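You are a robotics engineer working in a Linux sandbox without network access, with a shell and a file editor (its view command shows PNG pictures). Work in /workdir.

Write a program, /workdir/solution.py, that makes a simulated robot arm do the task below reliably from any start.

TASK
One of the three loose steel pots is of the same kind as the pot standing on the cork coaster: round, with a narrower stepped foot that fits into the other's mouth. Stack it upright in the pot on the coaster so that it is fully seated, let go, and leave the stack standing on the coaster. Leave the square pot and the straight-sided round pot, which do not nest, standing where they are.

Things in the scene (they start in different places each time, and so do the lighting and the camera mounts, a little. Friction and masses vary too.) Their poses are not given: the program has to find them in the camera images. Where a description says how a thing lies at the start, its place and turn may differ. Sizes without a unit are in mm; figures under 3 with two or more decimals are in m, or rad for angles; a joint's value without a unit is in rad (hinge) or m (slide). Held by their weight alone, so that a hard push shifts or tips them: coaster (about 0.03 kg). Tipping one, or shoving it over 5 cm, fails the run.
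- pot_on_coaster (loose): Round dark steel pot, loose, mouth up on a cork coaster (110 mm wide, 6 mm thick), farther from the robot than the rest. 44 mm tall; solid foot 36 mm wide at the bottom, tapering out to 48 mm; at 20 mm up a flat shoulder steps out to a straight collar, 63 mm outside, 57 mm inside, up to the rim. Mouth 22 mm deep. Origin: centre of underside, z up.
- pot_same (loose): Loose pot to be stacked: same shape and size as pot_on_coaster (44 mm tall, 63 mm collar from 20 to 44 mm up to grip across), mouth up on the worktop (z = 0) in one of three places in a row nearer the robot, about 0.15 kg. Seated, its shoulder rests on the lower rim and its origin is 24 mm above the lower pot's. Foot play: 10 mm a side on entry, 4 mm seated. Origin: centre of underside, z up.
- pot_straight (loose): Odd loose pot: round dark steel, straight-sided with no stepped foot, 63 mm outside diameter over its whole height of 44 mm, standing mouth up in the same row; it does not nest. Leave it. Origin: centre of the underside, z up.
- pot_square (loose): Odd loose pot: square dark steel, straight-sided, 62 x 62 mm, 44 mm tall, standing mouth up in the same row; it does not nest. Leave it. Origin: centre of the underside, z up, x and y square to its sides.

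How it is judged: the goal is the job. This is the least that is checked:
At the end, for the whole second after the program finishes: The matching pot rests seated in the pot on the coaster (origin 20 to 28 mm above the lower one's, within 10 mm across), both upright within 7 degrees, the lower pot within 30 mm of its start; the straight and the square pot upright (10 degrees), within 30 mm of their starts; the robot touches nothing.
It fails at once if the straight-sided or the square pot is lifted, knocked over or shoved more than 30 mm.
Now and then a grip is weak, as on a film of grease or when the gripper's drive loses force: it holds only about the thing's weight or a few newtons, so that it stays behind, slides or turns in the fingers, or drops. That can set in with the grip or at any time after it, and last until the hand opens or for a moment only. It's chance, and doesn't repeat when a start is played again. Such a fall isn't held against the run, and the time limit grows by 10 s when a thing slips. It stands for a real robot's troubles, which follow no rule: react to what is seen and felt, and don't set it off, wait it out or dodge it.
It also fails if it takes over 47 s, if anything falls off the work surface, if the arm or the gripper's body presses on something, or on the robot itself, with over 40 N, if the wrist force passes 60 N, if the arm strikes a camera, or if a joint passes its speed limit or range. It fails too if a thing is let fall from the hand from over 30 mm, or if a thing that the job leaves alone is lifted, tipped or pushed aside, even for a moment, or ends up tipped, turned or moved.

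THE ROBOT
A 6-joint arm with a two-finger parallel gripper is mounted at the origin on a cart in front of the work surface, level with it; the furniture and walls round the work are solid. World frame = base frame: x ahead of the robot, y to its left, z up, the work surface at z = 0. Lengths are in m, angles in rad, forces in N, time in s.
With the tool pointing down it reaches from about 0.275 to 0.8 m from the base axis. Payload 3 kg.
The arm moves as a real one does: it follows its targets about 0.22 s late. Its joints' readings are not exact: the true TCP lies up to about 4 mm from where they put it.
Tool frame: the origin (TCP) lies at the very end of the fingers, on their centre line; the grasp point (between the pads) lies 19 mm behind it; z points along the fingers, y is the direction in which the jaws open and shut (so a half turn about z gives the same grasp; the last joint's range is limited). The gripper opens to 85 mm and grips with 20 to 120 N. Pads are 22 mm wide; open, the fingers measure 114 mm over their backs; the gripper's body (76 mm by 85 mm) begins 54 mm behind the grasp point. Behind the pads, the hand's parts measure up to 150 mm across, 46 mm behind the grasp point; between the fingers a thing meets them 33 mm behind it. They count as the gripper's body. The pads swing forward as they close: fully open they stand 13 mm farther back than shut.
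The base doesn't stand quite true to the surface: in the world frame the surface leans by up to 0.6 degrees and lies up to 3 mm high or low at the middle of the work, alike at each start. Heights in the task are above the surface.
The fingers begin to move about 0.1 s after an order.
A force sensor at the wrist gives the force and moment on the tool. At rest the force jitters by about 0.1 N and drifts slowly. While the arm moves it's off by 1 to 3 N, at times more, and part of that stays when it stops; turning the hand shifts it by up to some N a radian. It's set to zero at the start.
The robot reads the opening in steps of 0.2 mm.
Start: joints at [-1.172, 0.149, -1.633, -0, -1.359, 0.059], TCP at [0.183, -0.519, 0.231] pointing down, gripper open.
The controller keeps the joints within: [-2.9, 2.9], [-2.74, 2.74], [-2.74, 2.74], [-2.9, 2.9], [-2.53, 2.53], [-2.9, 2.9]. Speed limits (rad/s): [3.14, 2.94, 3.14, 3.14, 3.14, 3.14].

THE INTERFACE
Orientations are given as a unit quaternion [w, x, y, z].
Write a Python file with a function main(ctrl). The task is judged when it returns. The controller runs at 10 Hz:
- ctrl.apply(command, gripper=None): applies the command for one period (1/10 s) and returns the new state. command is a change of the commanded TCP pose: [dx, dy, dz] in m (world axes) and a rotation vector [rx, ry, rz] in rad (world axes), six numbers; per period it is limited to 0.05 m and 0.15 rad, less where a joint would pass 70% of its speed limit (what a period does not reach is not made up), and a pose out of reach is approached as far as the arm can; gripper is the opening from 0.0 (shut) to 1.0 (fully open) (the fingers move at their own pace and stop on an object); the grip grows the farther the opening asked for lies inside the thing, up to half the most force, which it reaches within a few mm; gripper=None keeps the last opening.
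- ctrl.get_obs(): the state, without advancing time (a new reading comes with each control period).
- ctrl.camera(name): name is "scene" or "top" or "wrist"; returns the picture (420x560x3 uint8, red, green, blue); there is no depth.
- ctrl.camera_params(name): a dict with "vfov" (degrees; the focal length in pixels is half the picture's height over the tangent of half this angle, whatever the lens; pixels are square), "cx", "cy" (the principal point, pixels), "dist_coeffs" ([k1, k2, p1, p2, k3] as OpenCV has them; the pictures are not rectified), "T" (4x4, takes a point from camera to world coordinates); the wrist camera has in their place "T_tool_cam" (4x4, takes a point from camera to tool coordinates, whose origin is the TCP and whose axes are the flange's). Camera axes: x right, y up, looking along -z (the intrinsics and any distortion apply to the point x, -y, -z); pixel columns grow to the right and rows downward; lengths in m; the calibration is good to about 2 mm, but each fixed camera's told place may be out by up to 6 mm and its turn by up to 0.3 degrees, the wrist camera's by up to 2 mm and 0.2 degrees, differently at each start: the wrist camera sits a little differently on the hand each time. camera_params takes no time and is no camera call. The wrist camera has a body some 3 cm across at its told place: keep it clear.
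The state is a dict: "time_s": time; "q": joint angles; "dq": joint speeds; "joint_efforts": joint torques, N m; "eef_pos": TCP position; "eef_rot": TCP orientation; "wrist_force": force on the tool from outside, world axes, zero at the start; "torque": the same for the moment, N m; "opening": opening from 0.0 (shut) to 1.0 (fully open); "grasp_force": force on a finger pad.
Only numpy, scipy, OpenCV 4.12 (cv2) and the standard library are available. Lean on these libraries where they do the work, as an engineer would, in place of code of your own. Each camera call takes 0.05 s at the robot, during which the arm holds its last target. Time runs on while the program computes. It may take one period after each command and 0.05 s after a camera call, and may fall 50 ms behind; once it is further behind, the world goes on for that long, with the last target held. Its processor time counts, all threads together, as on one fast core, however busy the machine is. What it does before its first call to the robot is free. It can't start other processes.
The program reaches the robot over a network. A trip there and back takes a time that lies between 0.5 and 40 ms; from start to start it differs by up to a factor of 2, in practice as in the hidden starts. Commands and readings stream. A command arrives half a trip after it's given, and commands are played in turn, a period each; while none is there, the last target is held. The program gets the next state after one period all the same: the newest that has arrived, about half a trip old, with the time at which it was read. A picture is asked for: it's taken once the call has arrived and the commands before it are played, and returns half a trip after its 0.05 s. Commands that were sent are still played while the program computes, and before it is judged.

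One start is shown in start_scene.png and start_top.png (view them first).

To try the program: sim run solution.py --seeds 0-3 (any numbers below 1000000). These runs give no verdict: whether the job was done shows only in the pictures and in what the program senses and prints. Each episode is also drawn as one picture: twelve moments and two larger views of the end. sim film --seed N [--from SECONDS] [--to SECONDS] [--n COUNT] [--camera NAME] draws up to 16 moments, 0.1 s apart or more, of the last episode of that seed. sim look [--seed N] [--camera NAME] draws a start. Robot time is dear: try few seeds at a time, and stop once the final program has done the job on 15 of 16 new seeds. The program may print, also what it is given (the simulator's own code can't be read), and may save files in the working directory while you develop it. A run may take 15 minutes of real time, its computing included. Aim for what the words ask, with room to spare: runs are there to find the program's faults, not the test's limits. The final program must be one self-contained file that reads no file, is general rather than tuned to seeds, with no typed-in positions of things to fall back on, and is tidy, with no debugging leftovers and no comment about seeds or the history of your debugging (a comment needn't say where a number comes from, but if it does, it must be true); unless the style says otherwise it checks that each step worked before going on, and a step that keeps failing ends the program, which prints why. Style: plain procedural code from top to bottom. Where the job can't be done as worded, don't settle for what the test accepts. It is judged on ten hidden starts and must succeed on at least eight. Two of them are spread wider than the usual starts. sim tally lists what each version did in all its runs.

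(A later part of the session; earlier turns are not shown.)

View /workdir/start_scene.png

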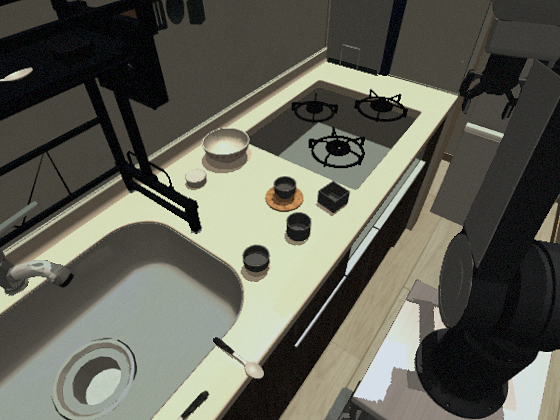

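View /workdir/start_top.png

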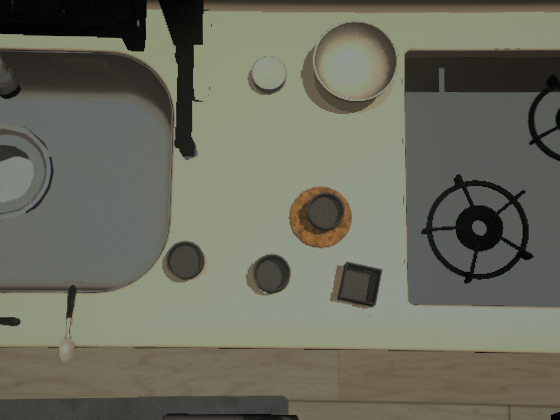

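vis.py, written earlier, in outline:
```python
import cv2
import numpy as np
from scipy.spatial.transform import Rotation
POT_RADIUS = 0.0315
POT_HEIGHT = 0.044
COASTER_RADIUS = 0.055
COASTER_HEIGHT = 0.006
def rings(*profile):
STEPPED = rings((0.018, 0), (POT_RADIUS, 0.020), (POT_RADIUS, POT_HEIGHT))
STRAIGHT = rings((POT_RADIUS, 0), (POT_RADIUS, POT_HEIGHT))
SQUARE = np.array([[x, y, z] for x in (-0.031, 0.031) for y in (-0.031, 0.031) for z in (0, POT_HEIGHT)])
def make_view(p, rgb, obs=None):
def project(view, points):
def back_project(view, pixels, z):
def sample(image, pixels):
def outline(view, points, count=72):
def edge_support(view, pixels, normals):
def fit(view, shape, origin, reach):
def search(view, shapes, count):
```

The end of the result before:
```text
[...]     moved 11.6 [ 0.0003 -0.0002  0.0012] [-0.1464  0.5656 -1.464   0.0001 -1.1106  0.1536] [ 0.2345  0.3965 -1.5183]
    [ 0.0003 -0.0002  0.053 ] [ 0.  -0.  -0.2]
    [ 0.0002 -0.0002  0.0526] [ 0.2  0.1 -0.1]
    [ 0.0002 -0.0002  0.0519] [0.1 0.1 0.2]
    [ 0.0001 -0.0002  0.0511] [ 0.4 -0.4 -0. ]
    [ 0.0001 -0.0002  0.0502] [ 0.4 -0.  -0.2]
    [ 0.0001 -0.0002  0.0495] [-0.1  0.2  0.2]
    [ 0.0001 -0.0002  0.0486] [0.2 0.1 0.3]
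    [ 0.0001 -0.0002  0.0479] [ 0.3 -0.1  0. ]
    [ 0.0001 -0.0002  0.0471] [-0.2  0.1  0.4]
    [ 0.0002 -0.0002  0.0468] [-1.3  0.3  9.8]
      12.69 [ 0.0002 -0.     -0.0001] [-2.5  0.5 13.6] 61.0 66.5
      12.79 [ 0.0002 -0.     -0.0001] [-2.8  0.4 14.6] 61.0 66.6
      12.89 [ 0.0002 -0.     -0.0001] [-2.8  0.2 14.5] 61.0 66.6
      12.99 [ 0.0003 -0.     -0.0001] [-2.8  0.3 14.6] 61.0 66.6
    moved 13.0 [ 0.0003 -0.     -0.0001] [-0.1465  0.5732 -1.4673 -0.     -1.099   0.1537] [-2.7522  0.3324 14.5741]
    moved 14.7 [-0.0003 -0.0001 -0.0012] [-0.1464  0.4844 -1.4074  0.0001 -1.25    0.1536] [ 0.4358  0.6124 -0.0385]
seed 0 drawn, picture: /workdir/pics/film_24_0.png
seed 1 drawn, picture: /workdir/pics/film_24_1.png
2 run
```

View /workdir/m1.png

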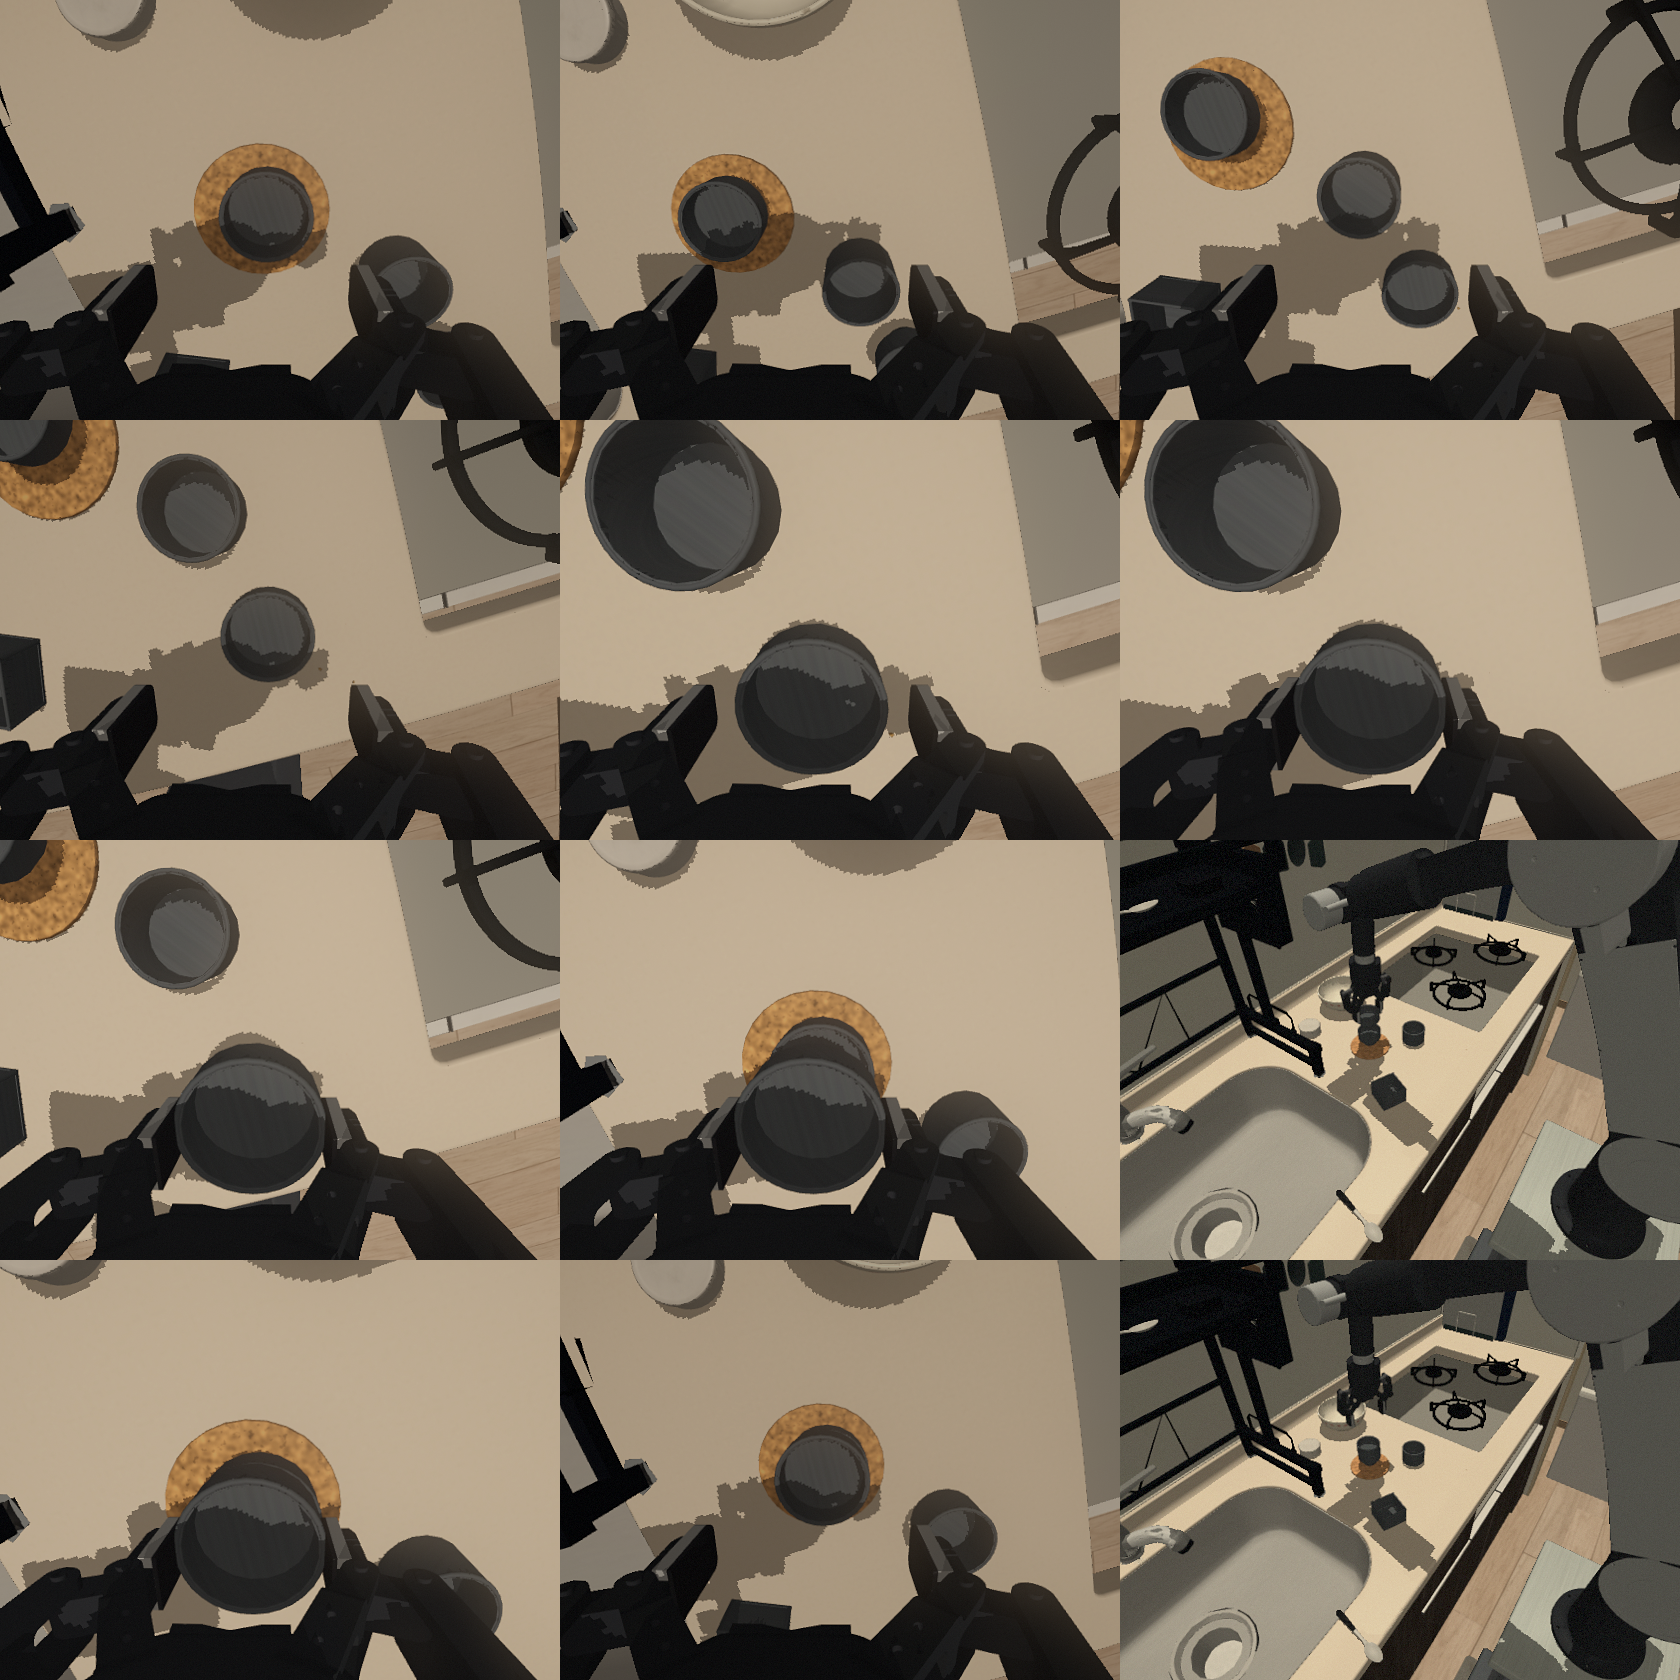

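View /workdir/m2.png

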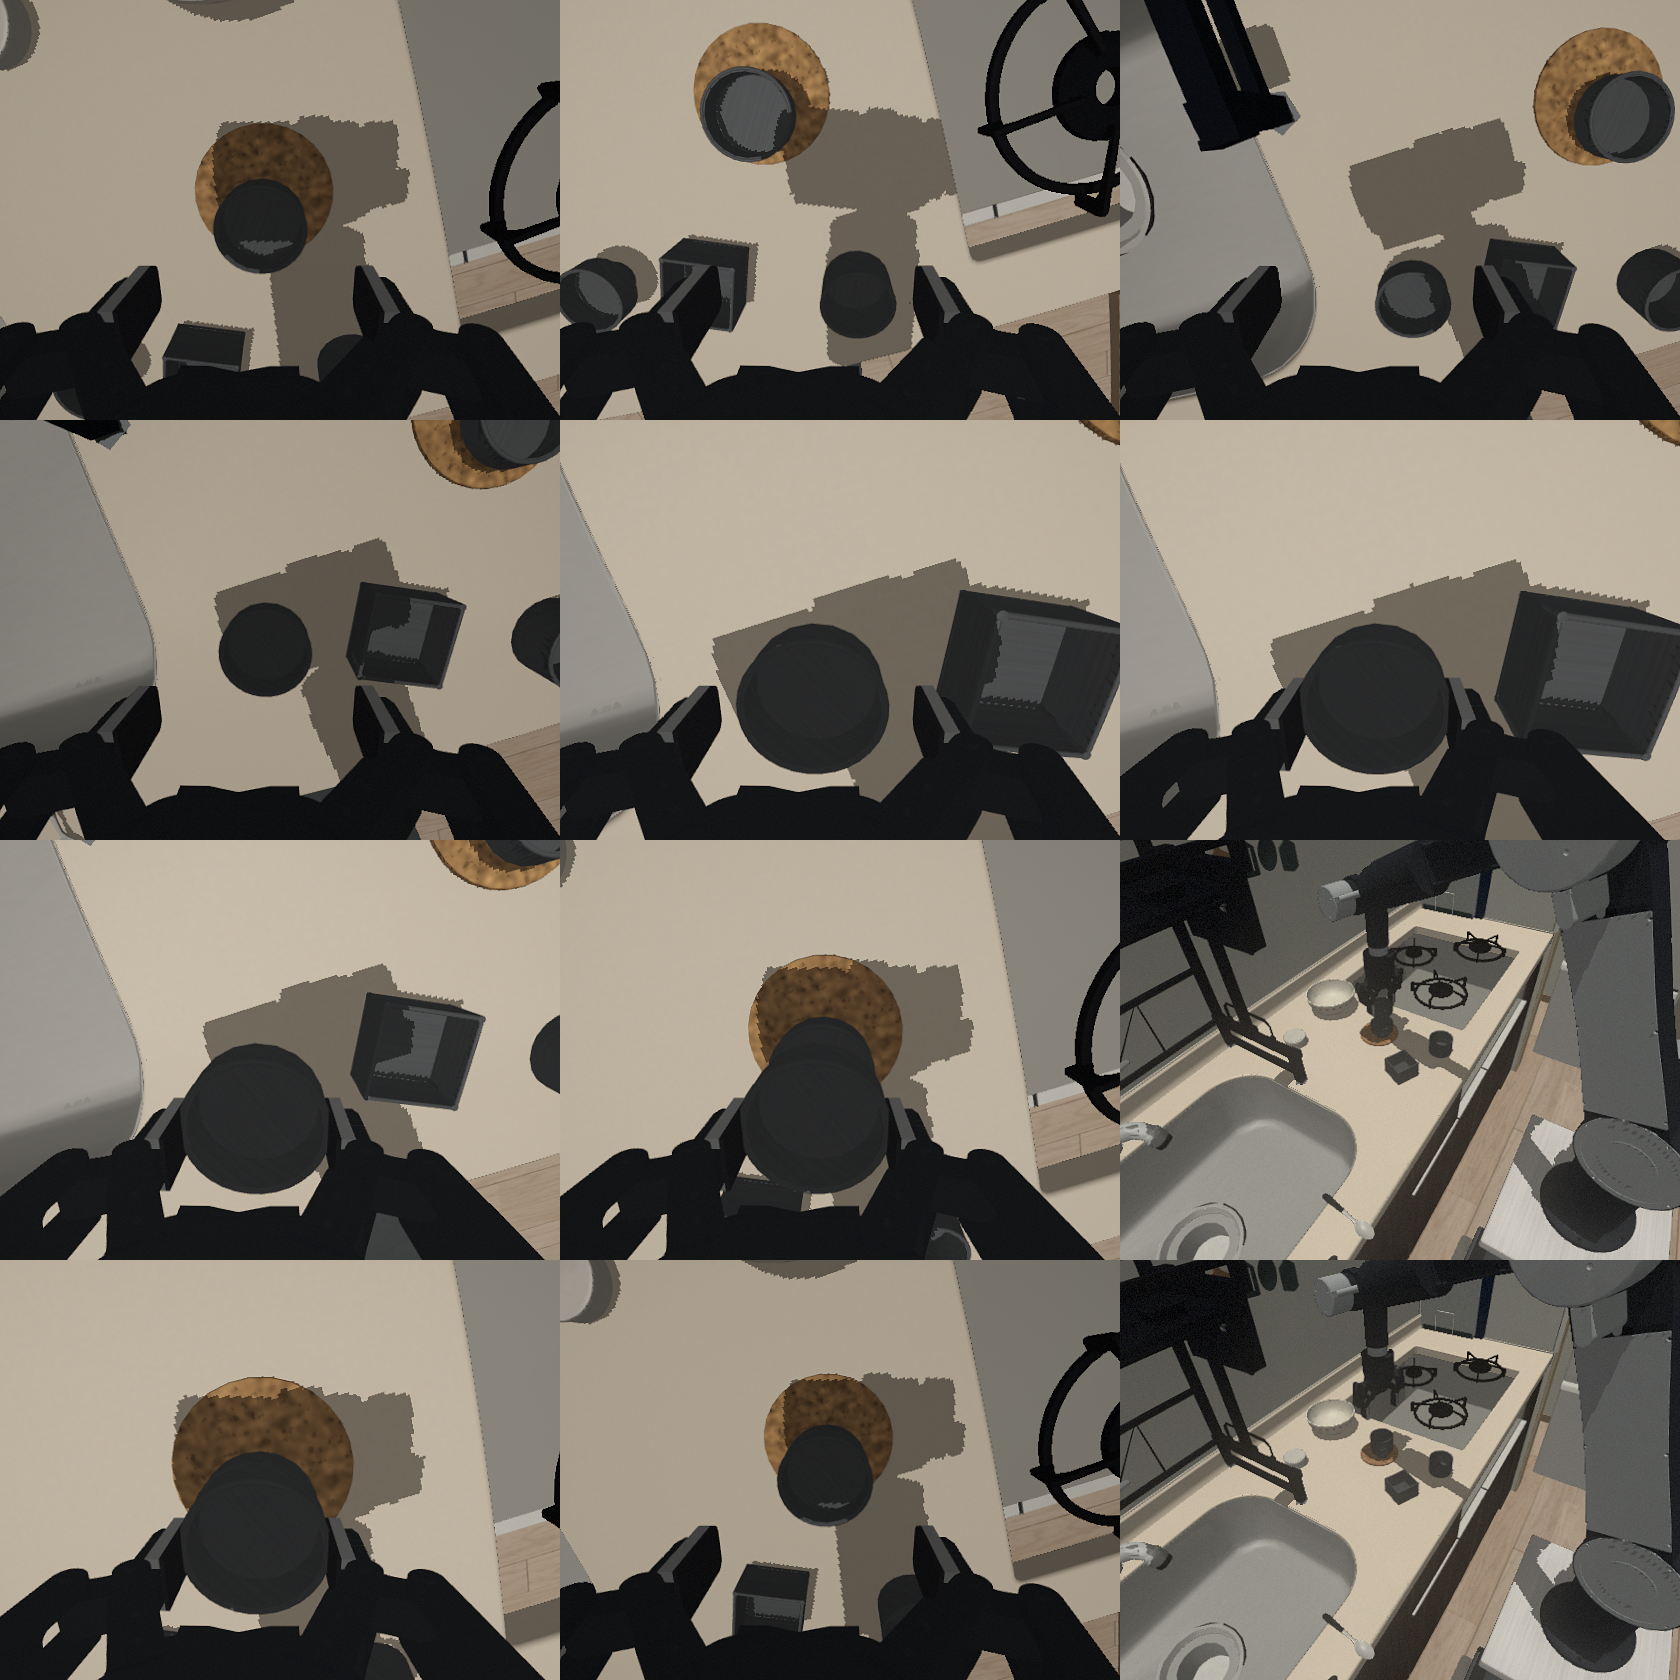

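```bash
cd /workdir; cat > t2.py <<'E'
from vis import *
import vis,pickle,glob,time
np.set_printoptions(precision=1,suppress=True)
def fit3(v,shape,p,reach):
    s,p=fit(v,shape,p,reach);ray=p+[0,0,.033]-v['centre'];ray/=ray[2]
    return max((fit(v,shape,p+ray*dz,.002) for dz in np.arange(-.012,.0121,.001)),key=lambda r:r[0])
for f in sorted(glob.glob('w/e*')):
    print(f)
    for tag,p,im,o in pickle.load(open(f,'rb')):
        if not tag: continue
        v=make_view(p,im,o);sh=STEPPED
        if tag[0] in('end','seat'): sh=np.vstack([STEPPED,STEPPED-[0,0,.024]])
        s,q=fit3(v,sh,tag[1],.015)
        print(tag[0],'%.2f'%s,q*1000,(q-o['eef_pos'])*1000)
E
python3 t2.py
```

```text
w/e1799188378938.pkl
low 0.74 [ 642.8 -127.4    7. ] [   2.2   -2.3 -109.9]
obl 0.61 [ 553.4 -211.8    4. ] [ -73.5   -6.  -134.8]
obl 0.81 [ 457.6 -231.4   -0. ] [ -79.5   -3.7 -140.9]
hov 0.78 [ 458.6 -231.3    1. ] [   1.8   -3.3 -110.1]
down 0.78 [ 459.5 -231.4    1. ] [  0.8   0.1 -21.3]
grip 0.61 [ 459.8 -230.8    1. ] [  1.    0.8 -21.2]
lift 0.61 [ 459.  -230.5   68. ] [  0.9   0.8 -21.7]
over 0.47 [ 643.3 -126.9   69. ] [  1.    0.7 -21.7]
seat 0.55 [ 643.5 -127.2   31. ] [  0.5   0.3 -21.8]
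end 0.71 [ 643.  -126.8   31. ] [   0.8    0.6 -108.1]
w/e1799188379214.pkl
low 0.71 [ 595.  -210.2    7. ] [  -5.3    4.1 -109.9]
obl 0.57 [ 427.5 -241.9    4. ] [ -84.9   -0.5 -135.7]
obl 0.80 [493.8 -18.4  -1. ] [ -87.4    4.8 -141.7]
hov 0.80 [494. -19.   0.] [  -9.2    2.1 -110.6]
down 0.78 [494.6 -19.3   0. ] [  0.2  -0.2 -22.3]
grip 0.61 [494.6 -20.1   0. ] [ -0.1  -0.9 -22.1]
lift 0.63 [493.5 -20.1  67. ] [ -0.3  -0.9 -22.7]
over 0.36 [ 594.9 -211.3   69. ] [  0.3  -1.1 -21.7]
seat 0.54 [ 594.8 -210.8   31. ] [ -0.3  -0.5 -22.4]
end 0.70 [ 594.6 -210.9   32. ] [   0.1   -0.8 -107.1]
```

```bash
cd /workdir; cat > solution.py <<'E'
"""Stack the loose pot with the stepped foot in the pot on the cork coaster.

The pots are found by fitting their known outlines to the edges in the pictures:
roughly with the fixed cameras, then closely with the wrist camera. The wrist
force guides the grip and the seating. Lengths are in m, forces in N.
"""
import cv2
import numpy as np
from scipy.spatial import cKDTree
from scipy.spatial.transform import Rotation

POT_RADIUS = 0.0315
POT_HEIGHT = 0.044
FOOT_RADIUS = 0.018
SHOULDER_HEIGHT = 0.020
SQUARE_SIDE = 0.062
COASTER_HEIGHT = 0.006
SEAT_HEIGHT = POT_HEIGHT - SHOULDER_HEIGHT

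PERIOD = 0.1
OPEN_WIDTH = 0.085
GRIP_WIDTH = 0.052     # opening asked for while a pot is held
GRIP_HEIGHT = 0.018    # TCP above the pot's underside; the fingertips stay above the shoulder
LOOK_HEIGHT = 0.110    # TCP above the underside of a pot that is looked at
CARRY_GAP = 0.018      # carried foot above the lower pot's rim
TOUCH_FORCE = 3.0
GOOD_FIT = 0.45        # least mean edge support of an outline that counts as seen
ATTEMPTS = 4

UP = np.array([0.0, 0.0, 1.0])
STILL = np.zeros(6)


# ---------------------------------------------------------------- shapes

def rings(*profile):
    """Points on circles about the z axis, one circle for each (radius, height)."""
    a = np.linspace(0, 2 * np.pi, 40, endpoint=False)
    return np.vstack([np.c_[r * np.cos(a), r * np.sin(a), np.full(a.size, z)] for r, z in profile])


STEPPED = rings((FOOT_RADIUS, 0), (POT_RADIUS, SHOULDER_HEIGHT), (POT_RADIUS, POT_HEIGHT))
STRAIGHT = rings((POT_RADIUS, 0), (POT_RADIUS, POT_HEIGHT))
STACK = np.vstack([STEPPED, STEPPED - SEAT_HEIGHT * UP])
SQUARE = STRAIGHT.copy()
SQUARE[:, :2] *= SQUARE_SIDE / 2 / np.abs(SQUARE[:, :2]).max(axis=1, keepdims=True)
COLLAR_CENTRE = (SHOULDER_HEIGHT + POT_HEIGHT) / 2 * UP


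# ---------------------------------------------------------------- cameras

def take_view(ctrl, name):
    """A picture together with the camera's lens and its pose in the world."""
    rgb = ctrl.camera(name)
    params = ctrl.camera_params(name)
    if name == "wrist":
        obs = ctrl.get_obs()
        tool = np.eye(4)
        tool[:3, :3] = Rotation.from_quat(obs["eef_rot"], scalar_first=True).as_matrix()
        tool[:3, 3] = obs["eef_pos"]
        pose = tool @ params["T_tool_cam"]
    else:
        pose = np.array(params["T"])
    focal = rgb.shape[0] / 2 / np.tan(np.radians(params["vfov"]) / 2)
    return {
        "rgb": rgb,
        # In red, dark steel stands out against both the cork and the worktop.
        "red": cv2.GaussianBlur(rgb[..., 0].astype(np.float32), (0, 0), 0.7),
        "centre": pose[:3, 3],
        "axes": pose[:3, :3] * [1, -1, -1],
        "K": np.array([[focal, 0, params["cx"]], [0, focal, params["cy"]], [0, 0, 1]]),
        "dist": np.array(params["dist_coeffs"], float),
    }


def project(view, points):
    local = (np.atleast_2d(points) - view["centre"]) @ view["axes"]
    return cv2.projectPoints(local, np.zeros(3), np.zeros(3), view["K"], view["dist"])[0][:, 0]


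def back_project(view, pixels, height):
    """World points at the given height that are seen at the pixels."""
    pixels = np.array(pixels, float).reshape(-1, 1, 2)
    flat = cv2.undistortPoints(pixels, view["K"], view["dist"])[:, 0]
    rays = np.c_[flat, np.ones(len(flat))] @ view["axes"].T
    return view["centre"] + rays * (height - view["centre"][2]) / rays[:, 2:]


def sample(image, pixels):
    return cv2.remap(image, pixels.astype(np.float32), None, cv2.INTER_LINEAR,
                     borderMode=cv2.BORDER_REPLICATE)


# ---------------------------------------------------------------- outline fitting

def outline(view, points):
    """Evenly spaced pixels on the outline of a convex shape, and its outward normals there."""
    hull = cv2.convexHull(project(view, points).astype(np.float32))[:, 0]
    hull = np.vstack([hull, hull[:1]])
    length = np.r_[0, np.cumsum(np.linalg.norm(np.diff(hull, axis=0), axis=1))]
    even = np.linspace(0, length[-1], 72, endpoint=False)
    pixels = np.c_[np.interp(even, length, hull[:, 0]), np.interp(even, length, hull[:, 1])]
    normals = (np.roll(pixels, -1, axis=0) - np.roll(pixels, 1, axis=0))[:, ::-1] * [1, -1]
    return pixels, normals / np.linalg.norm(normals, axis=1, keepdims=True)


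def edge_support(view, pixels, normals):
    """From 0 to 1: how clearly the picture gets lighter along the normals, and only along them."""
    tangents = normals[:, ::-1] * [1, -1]
    across = sample(view["red"], pixels + normals) - sample(view["red"], pixels - normals)
    along = sample(view["red"], pixels + tangents) - sample(view["red"], pixels - tangents)
    contrast = np.maximum(across - np.abs(along), 0)
    return contrast / (contrast + 15)


def fit_level(view, shape, origin, reach):
    """Slide a shape level, up to about `reach`, onto the edges. Returns (support, origin)."""
    span = np.ceil(reach * view["K"][0, 0] / np.linalg.norm(origin - view["centre"]))
    for steps in (np.arange(-span, span + 1), np.linspace(-1, 1, 9)):
        pixels, normals = outline(view, shape + origin)
        shifts = np.stack(np.meshgrid(steps, steps), axis=-1).reshape(-1, 1, 2)
        support = edge_support(view, pixels + shifts, normals).mean(axis=1)
        collar = origin + COLLAR_CENTRE
        seen = project(view, collar) + shifts[support.argmax()]
        origin = back_project(view, seen, collar[2])[0] - COLLAR_CENTRE
    return float(support.max()), origin


def fit_close(view, shape, origin, reach, depth):
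    """As fit_level, but the outline's size also gives the height, within `depth` of the guess."""
    for step in (0.004, 0.001):
        ray = origin + COLLAR_CENTRE - view["centre"]
        fits = [fit_level(view, shape, origin + ray / ray[2] * rise, reach)
                for rise in np.arange(-depth, depth + step / 2, step)]
        support, origin = max(fits, key=lambda fit: fit[0])
        reach, depth = 0.001, 0.003
    return support, origin


def search(view, shapes, count):
    """The `count` best matches of the shapes in the top view, as (support, origin, shape)."""
    gx = cv2.Sobel(view["red"], cv2.CV_32F, 1, 0, scale=0.25)
    gy = cv2.Sobel(view["red"], cv2.CV_32F, 0, 1, scale=0.25)
    strength = cv2.magnitude(gx, gy) + 15
    anchor = view["K"][:2, 2]
    middle = back_project(view, anchor, POT_HEIGHT)[0] - POT_HEIGHT * UP
    responses = []
    for shape in shapes:
        pixels, normals = outline(view, shape + middle)
        offsets = np.round(pixels - anchor).astype(int)
        half = int(np.abs(offsets).max())
        kernel = np.zeros((2 * half + 1, 2 * half + 1, 2), np.float32)
        kernel[offsets[:, 1] + half, offsets[:, 0] + half] = normals / len(normals)
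        responses.append(cv2.filter2D(gx / strength, -1, kernel[..., 0])
                         + cv2.filter2D(gy / strength, -1, kernel[..., 1]))
    best = np.max(responses, axis=0)
    matches = []
    for _ in range(count):
        column, row = cv2.minMaxLoc(best)[3]
        cv2.circle(best, (column, row), half, -1, cv2.FILLED)
        shape = shapes[np.argmax([response[row, column] for response in responses])]
        guess = back_project(view, (column, row), POT_HEIGHT)[0] - POT_HEIGHT * UP
        matches.append((*fit_level(view, shape, guess, 0.005), shape))
    return sorted((m for m in matches if m[0] > GOOD_FIT), key=lambda m: -m[0])


# ---------------------------------------------------------------- reading the scene

def apart(a, b):
    return np.linalg.norm((a - b)[..., :2], axis=-1)


def cork_share(view, origin):
    """The share of a ring round a pot that has the colour of cork."""
    pixels = project(view, rings((0.040, COASTER_HEIGHT), (0.045, COASTER_HEIGHT)) + origin)
    red, green, blue = sample(view["rgb"], pixels[None])[0].astype(float).T
    return np.mean((red > 1.15 * green) & (red > 1.8 * blue))


def foot_evidence(view, origin, reach):
    """How much better a round pot fits the stepped outline than the straight one."""
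    return fit_level(view, STEPPED, origin, reach)[0] - fit_level(view, STRAIGHT, origin, reach)[0]


def survey(ctrl):
    """Find the four pots and the things round them with the fixed cameras; None if not all are seen."""
    top, side = take_view(ctrl, "top"), take_view(ctrl, "scene")
    turned = [Rotation.from_euler("z", a, degrees=True).apply(SQUARE) for a in range(0, 90, 6)]
    squares = search(top, turned, 2)
    if not squares:
        return None
    _, square, square_shape = squares[0]
    pots = [origin for _, origin, _ in search(top, [STEPPED], 6) if apart(origin, square) > 0.05][:3]
    pots.sort(key=lambda origin: -cork_share(top, origin))
    if len(pots) < 3 or cork_share(top, pots[0]) < 0.2:
        return None
    same, straight = sorted(pots[1:], key=lambda origin: -foot_evidence(side, origin, 0.022))
    black = top["red"] <= max(0.3 * np.median(top["red"]), top["red"].min())
    edges = cv2.Canny(top["red"].astype(np.uint8), 30, 70)
    return {
        "lower": pots[0] + COASTER_HEIGHT * UP,
        "same": same,
        "straight": straight,
        "square_points": square + square_shape,
        "black_points": back_project(top, np.argwhere(black)[:, ::-1], POT_HEIGHT),
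        "edge_points": back_project(top, np.argwhere(edges)[:, ::-1], POT_HEIGHT),
    }


# ---------------------------------------------------------------- planning

def pointing_down(yaw):
    return Rotation.from_euler("xz", [np.pi, yaw])


def odd_pot_points(scene):
    return np.vstack([scene["square_points"], scene["straight"] + STRAIGHT])


def choose_turn(scene, origin, own_radius, leeway):
    """The hand's orientation over a pot that leaves the open fingers most room.

    Pots and black furniture count fully; other edges, which may be mere shadows, count less.
    """
    solid = np.vstack([odd_pot_points(scene), scene["lower"] + STEPPED, scene["black_points"]])
    turns = np.linspace(-leeway, leeway, 31)
    yaws = np.arctan2(origin[1], origin[0]) + turns
    jaws = np.c_[np.sin(yaws), -np.cos(yaws)]
    fingers = origin[:2] + np.multiply.outer([-0.06, -0.045, 0.045, 0.06], jaws)
    merit = -0.005 * np.abs(turns)
    for points, weight in ((solid, 1.0), (scene["edge_points"], 0.25)):
        tree = cKDTree(points[apart(points, origin) > own_radius, :2])
        merit += weight * np.minimum(tree.query(fingers)[0].min(axis=0), 0.04)
    return pointing_down(yaws[merit.argmax()])


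def choose_bow(scene, start, end):
    """The sideways bow of the carry that keeps the pot from passing over the odd pots."""
    odd = odd_pot_points(scene)[:, :2]
    tree = cKDTree(odd)
    on_worktop = np.vstack([odd, start[:2], end[:2]])
    sideways = np.cross(end - start, UP) / max(apart(start, end), 0.001)
    s = np.linspace(0, 1, 25)[:, None]
    bows = np.linspace(-0.08, 0.08, 17)
    costs = []
    for bow in bows:
        path = (start + s * (end - start) + 4 * s * (1 - s) * bow * sideways)[:, :2]
        overlap = np.maximum(POT_RADIUS + 0.015 - tree.query(path)[0], 0)
        outside = np.abs(path - np.clip(path, on_worktop.min(axis=0), on_worktop.max(axis=0)))
        costs.append(overlap.mean() + 2 * outside.mean() + 0.03 * abs(bow))
    return bows[np.argmin(costs)] * sideways


# ---------------------------------------------------------------- moving

def step(ctrl, arm, shift, spin=(0, 0, 0), width=None):
    """Play one period and keep track of the commanded pose in `arm`."""
    arm["pos"] = arm["pos"] + shift
    arm["rot"] = Rotation.from_rotvec(spin) * arm["rot"]
    return ctrl.apply(np.r_[shift, spin], None if width is None else width / OPEN_WIDTH)


def holding(obs):
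    return obs["opening"] * OPEN_WIDTH > GRIP_WIDTH + 0.002


def move(ctrl, arm, target, speed, turn=None, bow=0.0, settle=4, loaded=False):
    """Move smoothly to a pose. A loaded move stops and returns False if the pot is lost."""
    start = arm["pos"]
    spin = np.zeros(3) if turn is None else (turn * arm["rot"].inv()).as_rotvec()
    length = np.linalg.norm(target - start) + np.linalg.norm(bow)
    count = int(np.ceil(max(0.3, length / speed, np.linalg.norm(spin) / 0.8) / PERIOD))
    progress = (1 - np.cos(np.linspace(0, np.pi, count + 1))) / 2
    progress = np.r_[progress, np.ones(settle)]
    for s, advance in zip(progress[1:], np.diff(progress)):
        point = start + s * (target - start) + 4 * s * (1 - s) * bow
        obs = step(ctrl, arm, point - arm["pos"], spin * advance)
        if loaded and not holding(obs):
            return False
    return True


def let_go(ctrl, arm, scene):
    """Open the hand gently and raise it clear of the pots."""
    for width in (0.058, 0.062, 0.066, OPEN_WIDTH, OPEN_WIDTH, OPEN_WIDTH):
        ctrl.apply(STILL, width / OPEN_WIDTH)
    move(ctrl, arm, np.r_[arm["pos"][:2], scene["lower"][2] + LOOK_HEIGHT], 0.07)


# ---------------------------------------------------------------- steps of the job

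def look_at(ctrl, arm, origin, turn):
    """Hover a little past a pot, so that the wrist camera also sees its side, and take a view."""
    move(ctrl, arm, origin + LOOK_HEIGHT * UP + turn.apply([0.02, 0, 0]), 0.25, turn, settle=5)
    return take_view(ctrl, "wrist")


def measure_lower(ctrl, arm, scene):
    """Measure the pot on the coaster closely. Like the steps below, returns what went wrong, or None."""
    turn = pointing_down(np.arctan2(scene["lower"][1], scene["lower"][0]))
    move(ctrl, arm, scene["lower"] + LOOK_HEIGHT * UP, 0.3, turn, settle=5)
    support, origin = fit_close(take_view(ctrl, "wrist"), STEPPED, scene["lower"], 0.02, 0.004)
    if support < GOOD_FIT:
        return "the pot on the coaster is not seen from the wrist"
    scene["lower"] = origin
    return None


def pick_up(ctrl, arm, scene):
    """Make sure that the chosen pot has the stepped foot, grip its collar and lift it."""
    for _ in range(2):
        turn = choose_turn(scene, scene["same"], 0.045, np.pi / 2)
        view = look_at(ctrl, arm, scene["same"], turn)
        support, origin = fit_close(view, STEPPED, scene["same"], 0.02, 0.004)
        if fit_close(view, STRAIGHT, origin, 0.004, 0.008)[0] < max(support, GOOD_FIT):
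            break
        scene["same"], scene["straight"] = scene["straight"], scene["same"]
    else:
        return "neither round pot shows a stepped foot"
    if support < GOOD_FIT:
        return "the matching pot is not seen standing upright"
    scene["same"] = origin

    move(ctrl, arm, origin + (POT_HEIGHT + 0.015) * UP, 0.1, settle=1)
    move(ctrl, arm, origin + GRIP_HEIGHT * UP, 0.05, settle=2)
    ctrl.apply(STILL, 0.072 / OPEN_WIDTH)
    obs = ctrl.apply(STILL, 0.068 / OPEN_WIDTH)
    unloaded = obs["wrist_force"][2]
    # The closing pads swing forward and press the pot down, so the hand gives way upward.
    for width in np.r_[np.linspace(0.065, 0.056, 9), GRIP_WIDTH]:
        press = obs["wrist_force"][2] - unloaded
        obs = step(ctrl, arm, np.clip(press * 1e-4, 0.0001, 0.001) * UP, width=width)

    rise = scene["lower"][2] + POT_HEIGHT + CARRY_GAP - origin[2]
    if not move(ctrl, arm, origin + (GRIP_HEIGHT + rise) * UP, 0.08, loaded=True):
        return "the pot slipped out on lifting"
    return None


def set_down(ctrl, arm, floor):
    """Creep down until the pot bears on something or the TCP reaches the height `floor`."""
    obs = ctrl.get_obs()
    hanging = obs["wrist_force"][2]
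    while obs["eef_pos"][2] > floor and arm["pos"][2] > floor - 0.005 and holding(obs):
        obs = step(ctrl, arm, -0.001 * UP)
        if obs["wrist_force"][2] - hanging > TOUCH_FORCE:
            break
    step(ctrl, arm, (obs["eef_pos"][2] - arm["pos"][2]) * UP)


def put_in(ctrl, arm, scene):
    """Carry the held pot over the lower one and lower it until its shoulder bears on the rim."""
    tcp = ctrl.get_obs()["eef_pos"]
    support, held = fit_close(take_view(ctrl, "wrist"), STEPPED, tcp - GRIP_HEIGHT * UP, 0.006, 0.008)
    in_hand = arm["rot"].inv().apply(held - tcp if support > GOOD_FIT else -GRIP_HEIGHT * UP)
    lifted, pick_turn = arm["pos"], arm["rot"]

    turn = choose_turn(scene, scene["lower"], 0.07, np.pi / 4)
    seated = scene["lower"] + SEAT_HEIGHT * UP - turn.apply(in_hand)
    above = seated + (SHOULDER_HEIGHT + CARRY_GAP) * UP
    bow = choose_bow(scene, lifted, above)
    if not (move(ctrl, arm, above, 0.13, turn, bow, settle=2, loaded=True)
            and move(ctrl, arm, seated + (SHOULDER_HEIGHT + 0.002) * UP, 0.04, settle=2, loaded=True)):
        return "the pot slipped out on the way"

    set_down(ctrl, arm, seated[2] - 0.004)
    if arm["pos"][2] > seated[2] + SHOULDER_HEIGHT - 0.003 and holding(ctrl.get_obs()):
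        standing = scene["same"] - pick_turn.apply(in_hand)
        if (move(ctrl, arm, above, 0.05, loaded=True)
                and move(ctrl, arm, lifted, 0.13, pick_turn, bow, loaded=True)
                and move(ctrl, arm, standing + SHOULDER_HEIGHT * UP, 0.08, loaded=True)):
            set_down(ctrl, arm, standing[2] - 0.004)
        return "the foot did not enter the mouth"
    return None


def is_stacked(ctrl, arm, scene):
    """Whether the wrist camera sees a pot seated in the lower one."""
    seat = scene["lower"] + SEAT_HEIGHT * UP
    support, origin = fit_close(take_view(ctrl, "wrist"), STACK, seat, 0.012, 0.012)
    return support > GOOD_FIT and apart(origin, seat) < 0.01 and abs(origin[2] - seat[2]) < 0.0045


def main(ctrl):
    obs = ctrl.get_obs()
    arm = {"pos": np.array(obs["eef_pos"]), "rot": Rotation.from_quat(obs["eef_rot"], scalar_first=True)}
    home = dict(arm)
    for attempt in range(1, ATTEMPTS + 1):
        scene = survey(ctrl)
        if scene is None:
            print(f"Attempt {attempt}: the fixed cameras do not show four standing pots.")
            continue
        trouble = measure_lower(ctrl, arm, scene) or pick_up(ctrl, arm, scene) or put_in(ctrl, arm, scene)
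        let_go(ctrl, arm, scene)
        if is_stacked(ctrl, arm, scene):
            print("The pot is seated.")
            return
        print(f"Attempt {attempt}: {trouble or 'the pot is not seen seated'}.")
        move(ctrl, arm, home["pos"], 0.3, home["rot"])
    print("Giving up.")
E
cat > wrap.txt <<'E'

import pickle as _pk, time as _tm
_main=main
def _trace(name):
    f=globals()[name]
    def g(*a,**k):
        r=f(*a,**k)
        if name=='fit_close': print('   fit',len(a[1]),'%.2f'%r[0],(r[1]*1000).round(1))
        elif name=='choose_turn': print('   turn %.0f'%np.degrees(r.as_euler('xyz')[2]-np.arctan2(a[1][1],a[1][0])))
        elif name=='choose_bow': print('   bow',r.round(3))
        else:
            o=a[0].get_obs();print(name,'t %.1f'%o['time_s'],(o['eef_pos']*1000).round(1),'open %.1f gf %.0f'%(o['opening']*85,o['grasp_force']),r if not isinstance(r,dict) else '')
        return r
    globals()[name]=g
for _n in ('fit_close','choose_turn','choose_bow','survey','pick_up','put_in','is_stacked','find_again'):
    if _n in globals(): _trace(_n)
class _C:
    def __init__(s,c): s.c=c;s.log=[];s.im=[]
    def apply(s,cmd,gripper=None):
        o=s.c.apply(cmd,gripper);s.log.append((cmd,gripper,o));return o
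    def get_obs(s): return s.c.get_obs()
    def camera_params(s,n): return s.c.camera_params(n)
    def camera(s,n):
        i=s.c.camera(n);s.im.append((n,s.c.camera_params(n),i,s.c.get_obs()));return i
def main(ctrl):
    np.set_printoptions(suppress=True)
    c=_C(ctrl)
    try: _main(c)
    finally:
        f='w/r%d.pkl'%(_tm.time()*1000%1e8);print(f);_pk.dump((c.log,c.im),open(f,'wb'))
E
cat > show.py <<'E'
import sys,pickle,numpy as np,cv2
np.set_printoptions(suppress=True)
L,I=pickle.load(open(sys.argv[1],'rb'))
for c,g,o in L:
    if float(sys.argv[2])<=o['time_s']<=float(sys.argv[3]): print('%.1f'%o['time_s'],(o['eef_pos']*1000).round(1),o['wrist_force'].round(1),g and round(g*85,1),'%.1f %.1f'%(o['opening']*85,o['grasp_force']))
J=[i[2][...,::-1] for i in I];J+=[J[0]*0]*(-len(J)%3)
cv2.imwrite('m1.png',np.vstack([np.hstack(J[i:i+3]) for i in range(0,len(J),3)]))
E
cat solution.py wrap.txt > dev.py; sim run dev.py --seeds 11-14
```

```text
seed 11: ran (17.26 s, 0.38 s of it while the program computed)
  peaks (forces smoothed over 0.04 s; joint_speed as a share of its limit): {'wrist_N': 49.56, 'joint_speed': 0.32}
  printed:
    survey t 0.5 [ 183.2 -518.3  230.7] open 85.0 gf 0 
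       fit 120 0.74 [ 640.5 -191.2    7. ]
       turn 36
       fit 120 0.80 [ 427.3 -230.8    0. ]
       fit 80 0.62 [ 420.6 -231.9  -11. ]
    pick_up t 8.5 [ 427.3 -230.7   86.8] open 60.5 gf 65 None
       fit 120 0.56 [ 427.3 -231.8   66.8]
       turn 18
       bow [-0.002  0.01  -0.   ]
    put_in t 13.9 [ 641.  -190.6   50. ] open 60.5 gf 66 None
       fit 240 0.74 [ 640.9 -192.    31. ]
    is_stacked t 16.0 [ 640.6 -190.5  117.1] open 85.0 gf 0 True
    The pot is seated.
    w/r88648099.pkl
seed 12: ran (17.37 s, 0.37 s of it while the program computed)
  peaks (forces smoothed over 0.04 s; joint_speed as a share of its limit): {'wrist_N': 52.03, 'joint_speed': 0.27}
  printed:
    survey t 0.5 [ 183.3 -518.3  230.7] open 85.0 gf 0 
       fit 120 0.79 [ 585.5 -145.     8. ]
       turn 30
       fit 120 0.71 [ 377.2 -248.4    1. ]
       fit 80 0.54 [ 370.4 -246.1   -9. ]
    pick_up t 8.6 [ 377.2 -248.3   87.8] open 61.4 gf 65 None
       fit 120 0.52 [ 377.7 -248.5   68.8]
       turn 0
       bow [ 0. -0.  0.]
    put_in t 14.0 [ 585.3 -145.    50.8] open 61.4 gf 67 None
       fit 240 0.80 [ 585.5 -145.3   32. ]
    is_stacked t 16.1 [ 585.  -145.   118.1] open 85.0 gf 0 True
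    The pot is seated.
    w/r88648478.pkl
seed 13: stopped at 3.07 s: the arm or the gripper's body pressed on something with over 40 N (arm wrist1 on dish_rack_c22) (3.07 s, 0.37 s of it while the program computed)
  peaks (forces smoothed over 0.04 s; joint_speed as a share of its limit): {'wrist_N': 0.8, 'joint_speed': 0.26}
  printed:
    survey t 0.5 [ 183.3 -518.3  230.8] open 85.0 gf 0 
    w/r88640277.pkl
seed 14: ran (17.87 s, 0.38 s of it while the program computed)
  peaks (forces smoothed over 0.04 s; joint_speed as a share of its limit): {'wrist_N': 46.26, 'joint_speed': 0.27}
  printed:
    survey t 0.5 [ 183.2 -518.3  230.7] open 85.0 gf 0 
       fit 120 0.70 [ 680.3 -179.4    8. ]
       turn 48
       fit 120 0.77 [585.8 -22.2   1. ]
       fit 80 0.57 [585.9 -22.    1. ]
    pick_up t 9.3 [585.7 -22.2  87.7] open 61.4 gf 65 None
       fit 120 0.51 [586.3 -22.8  67.7]
       turn 0
       bow [-0. -0.  0.]
    put_in t 14.5 [ 681.  -179.    51.5] open 61.4 gf 67 None
       fit 240 0.73 [ 680.1 -179.4   31. ]
    is_stacked t 16.6 [ 680.4 -178.8  118.1] open 85.0 gf 0 True
    The pot is seated.
    w/r88648380.pkl
seed 11 drawn, picture: /workdir/pics/film_28_11.png
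seed 12 drawn, picture: /workdir/pics/film_28_12.png
seed 13 drawn, picture: /workdir/pics/film_28_13.png
seed 14 drawn, picture: /workdir/pics/film_28_14.png
4 run
```

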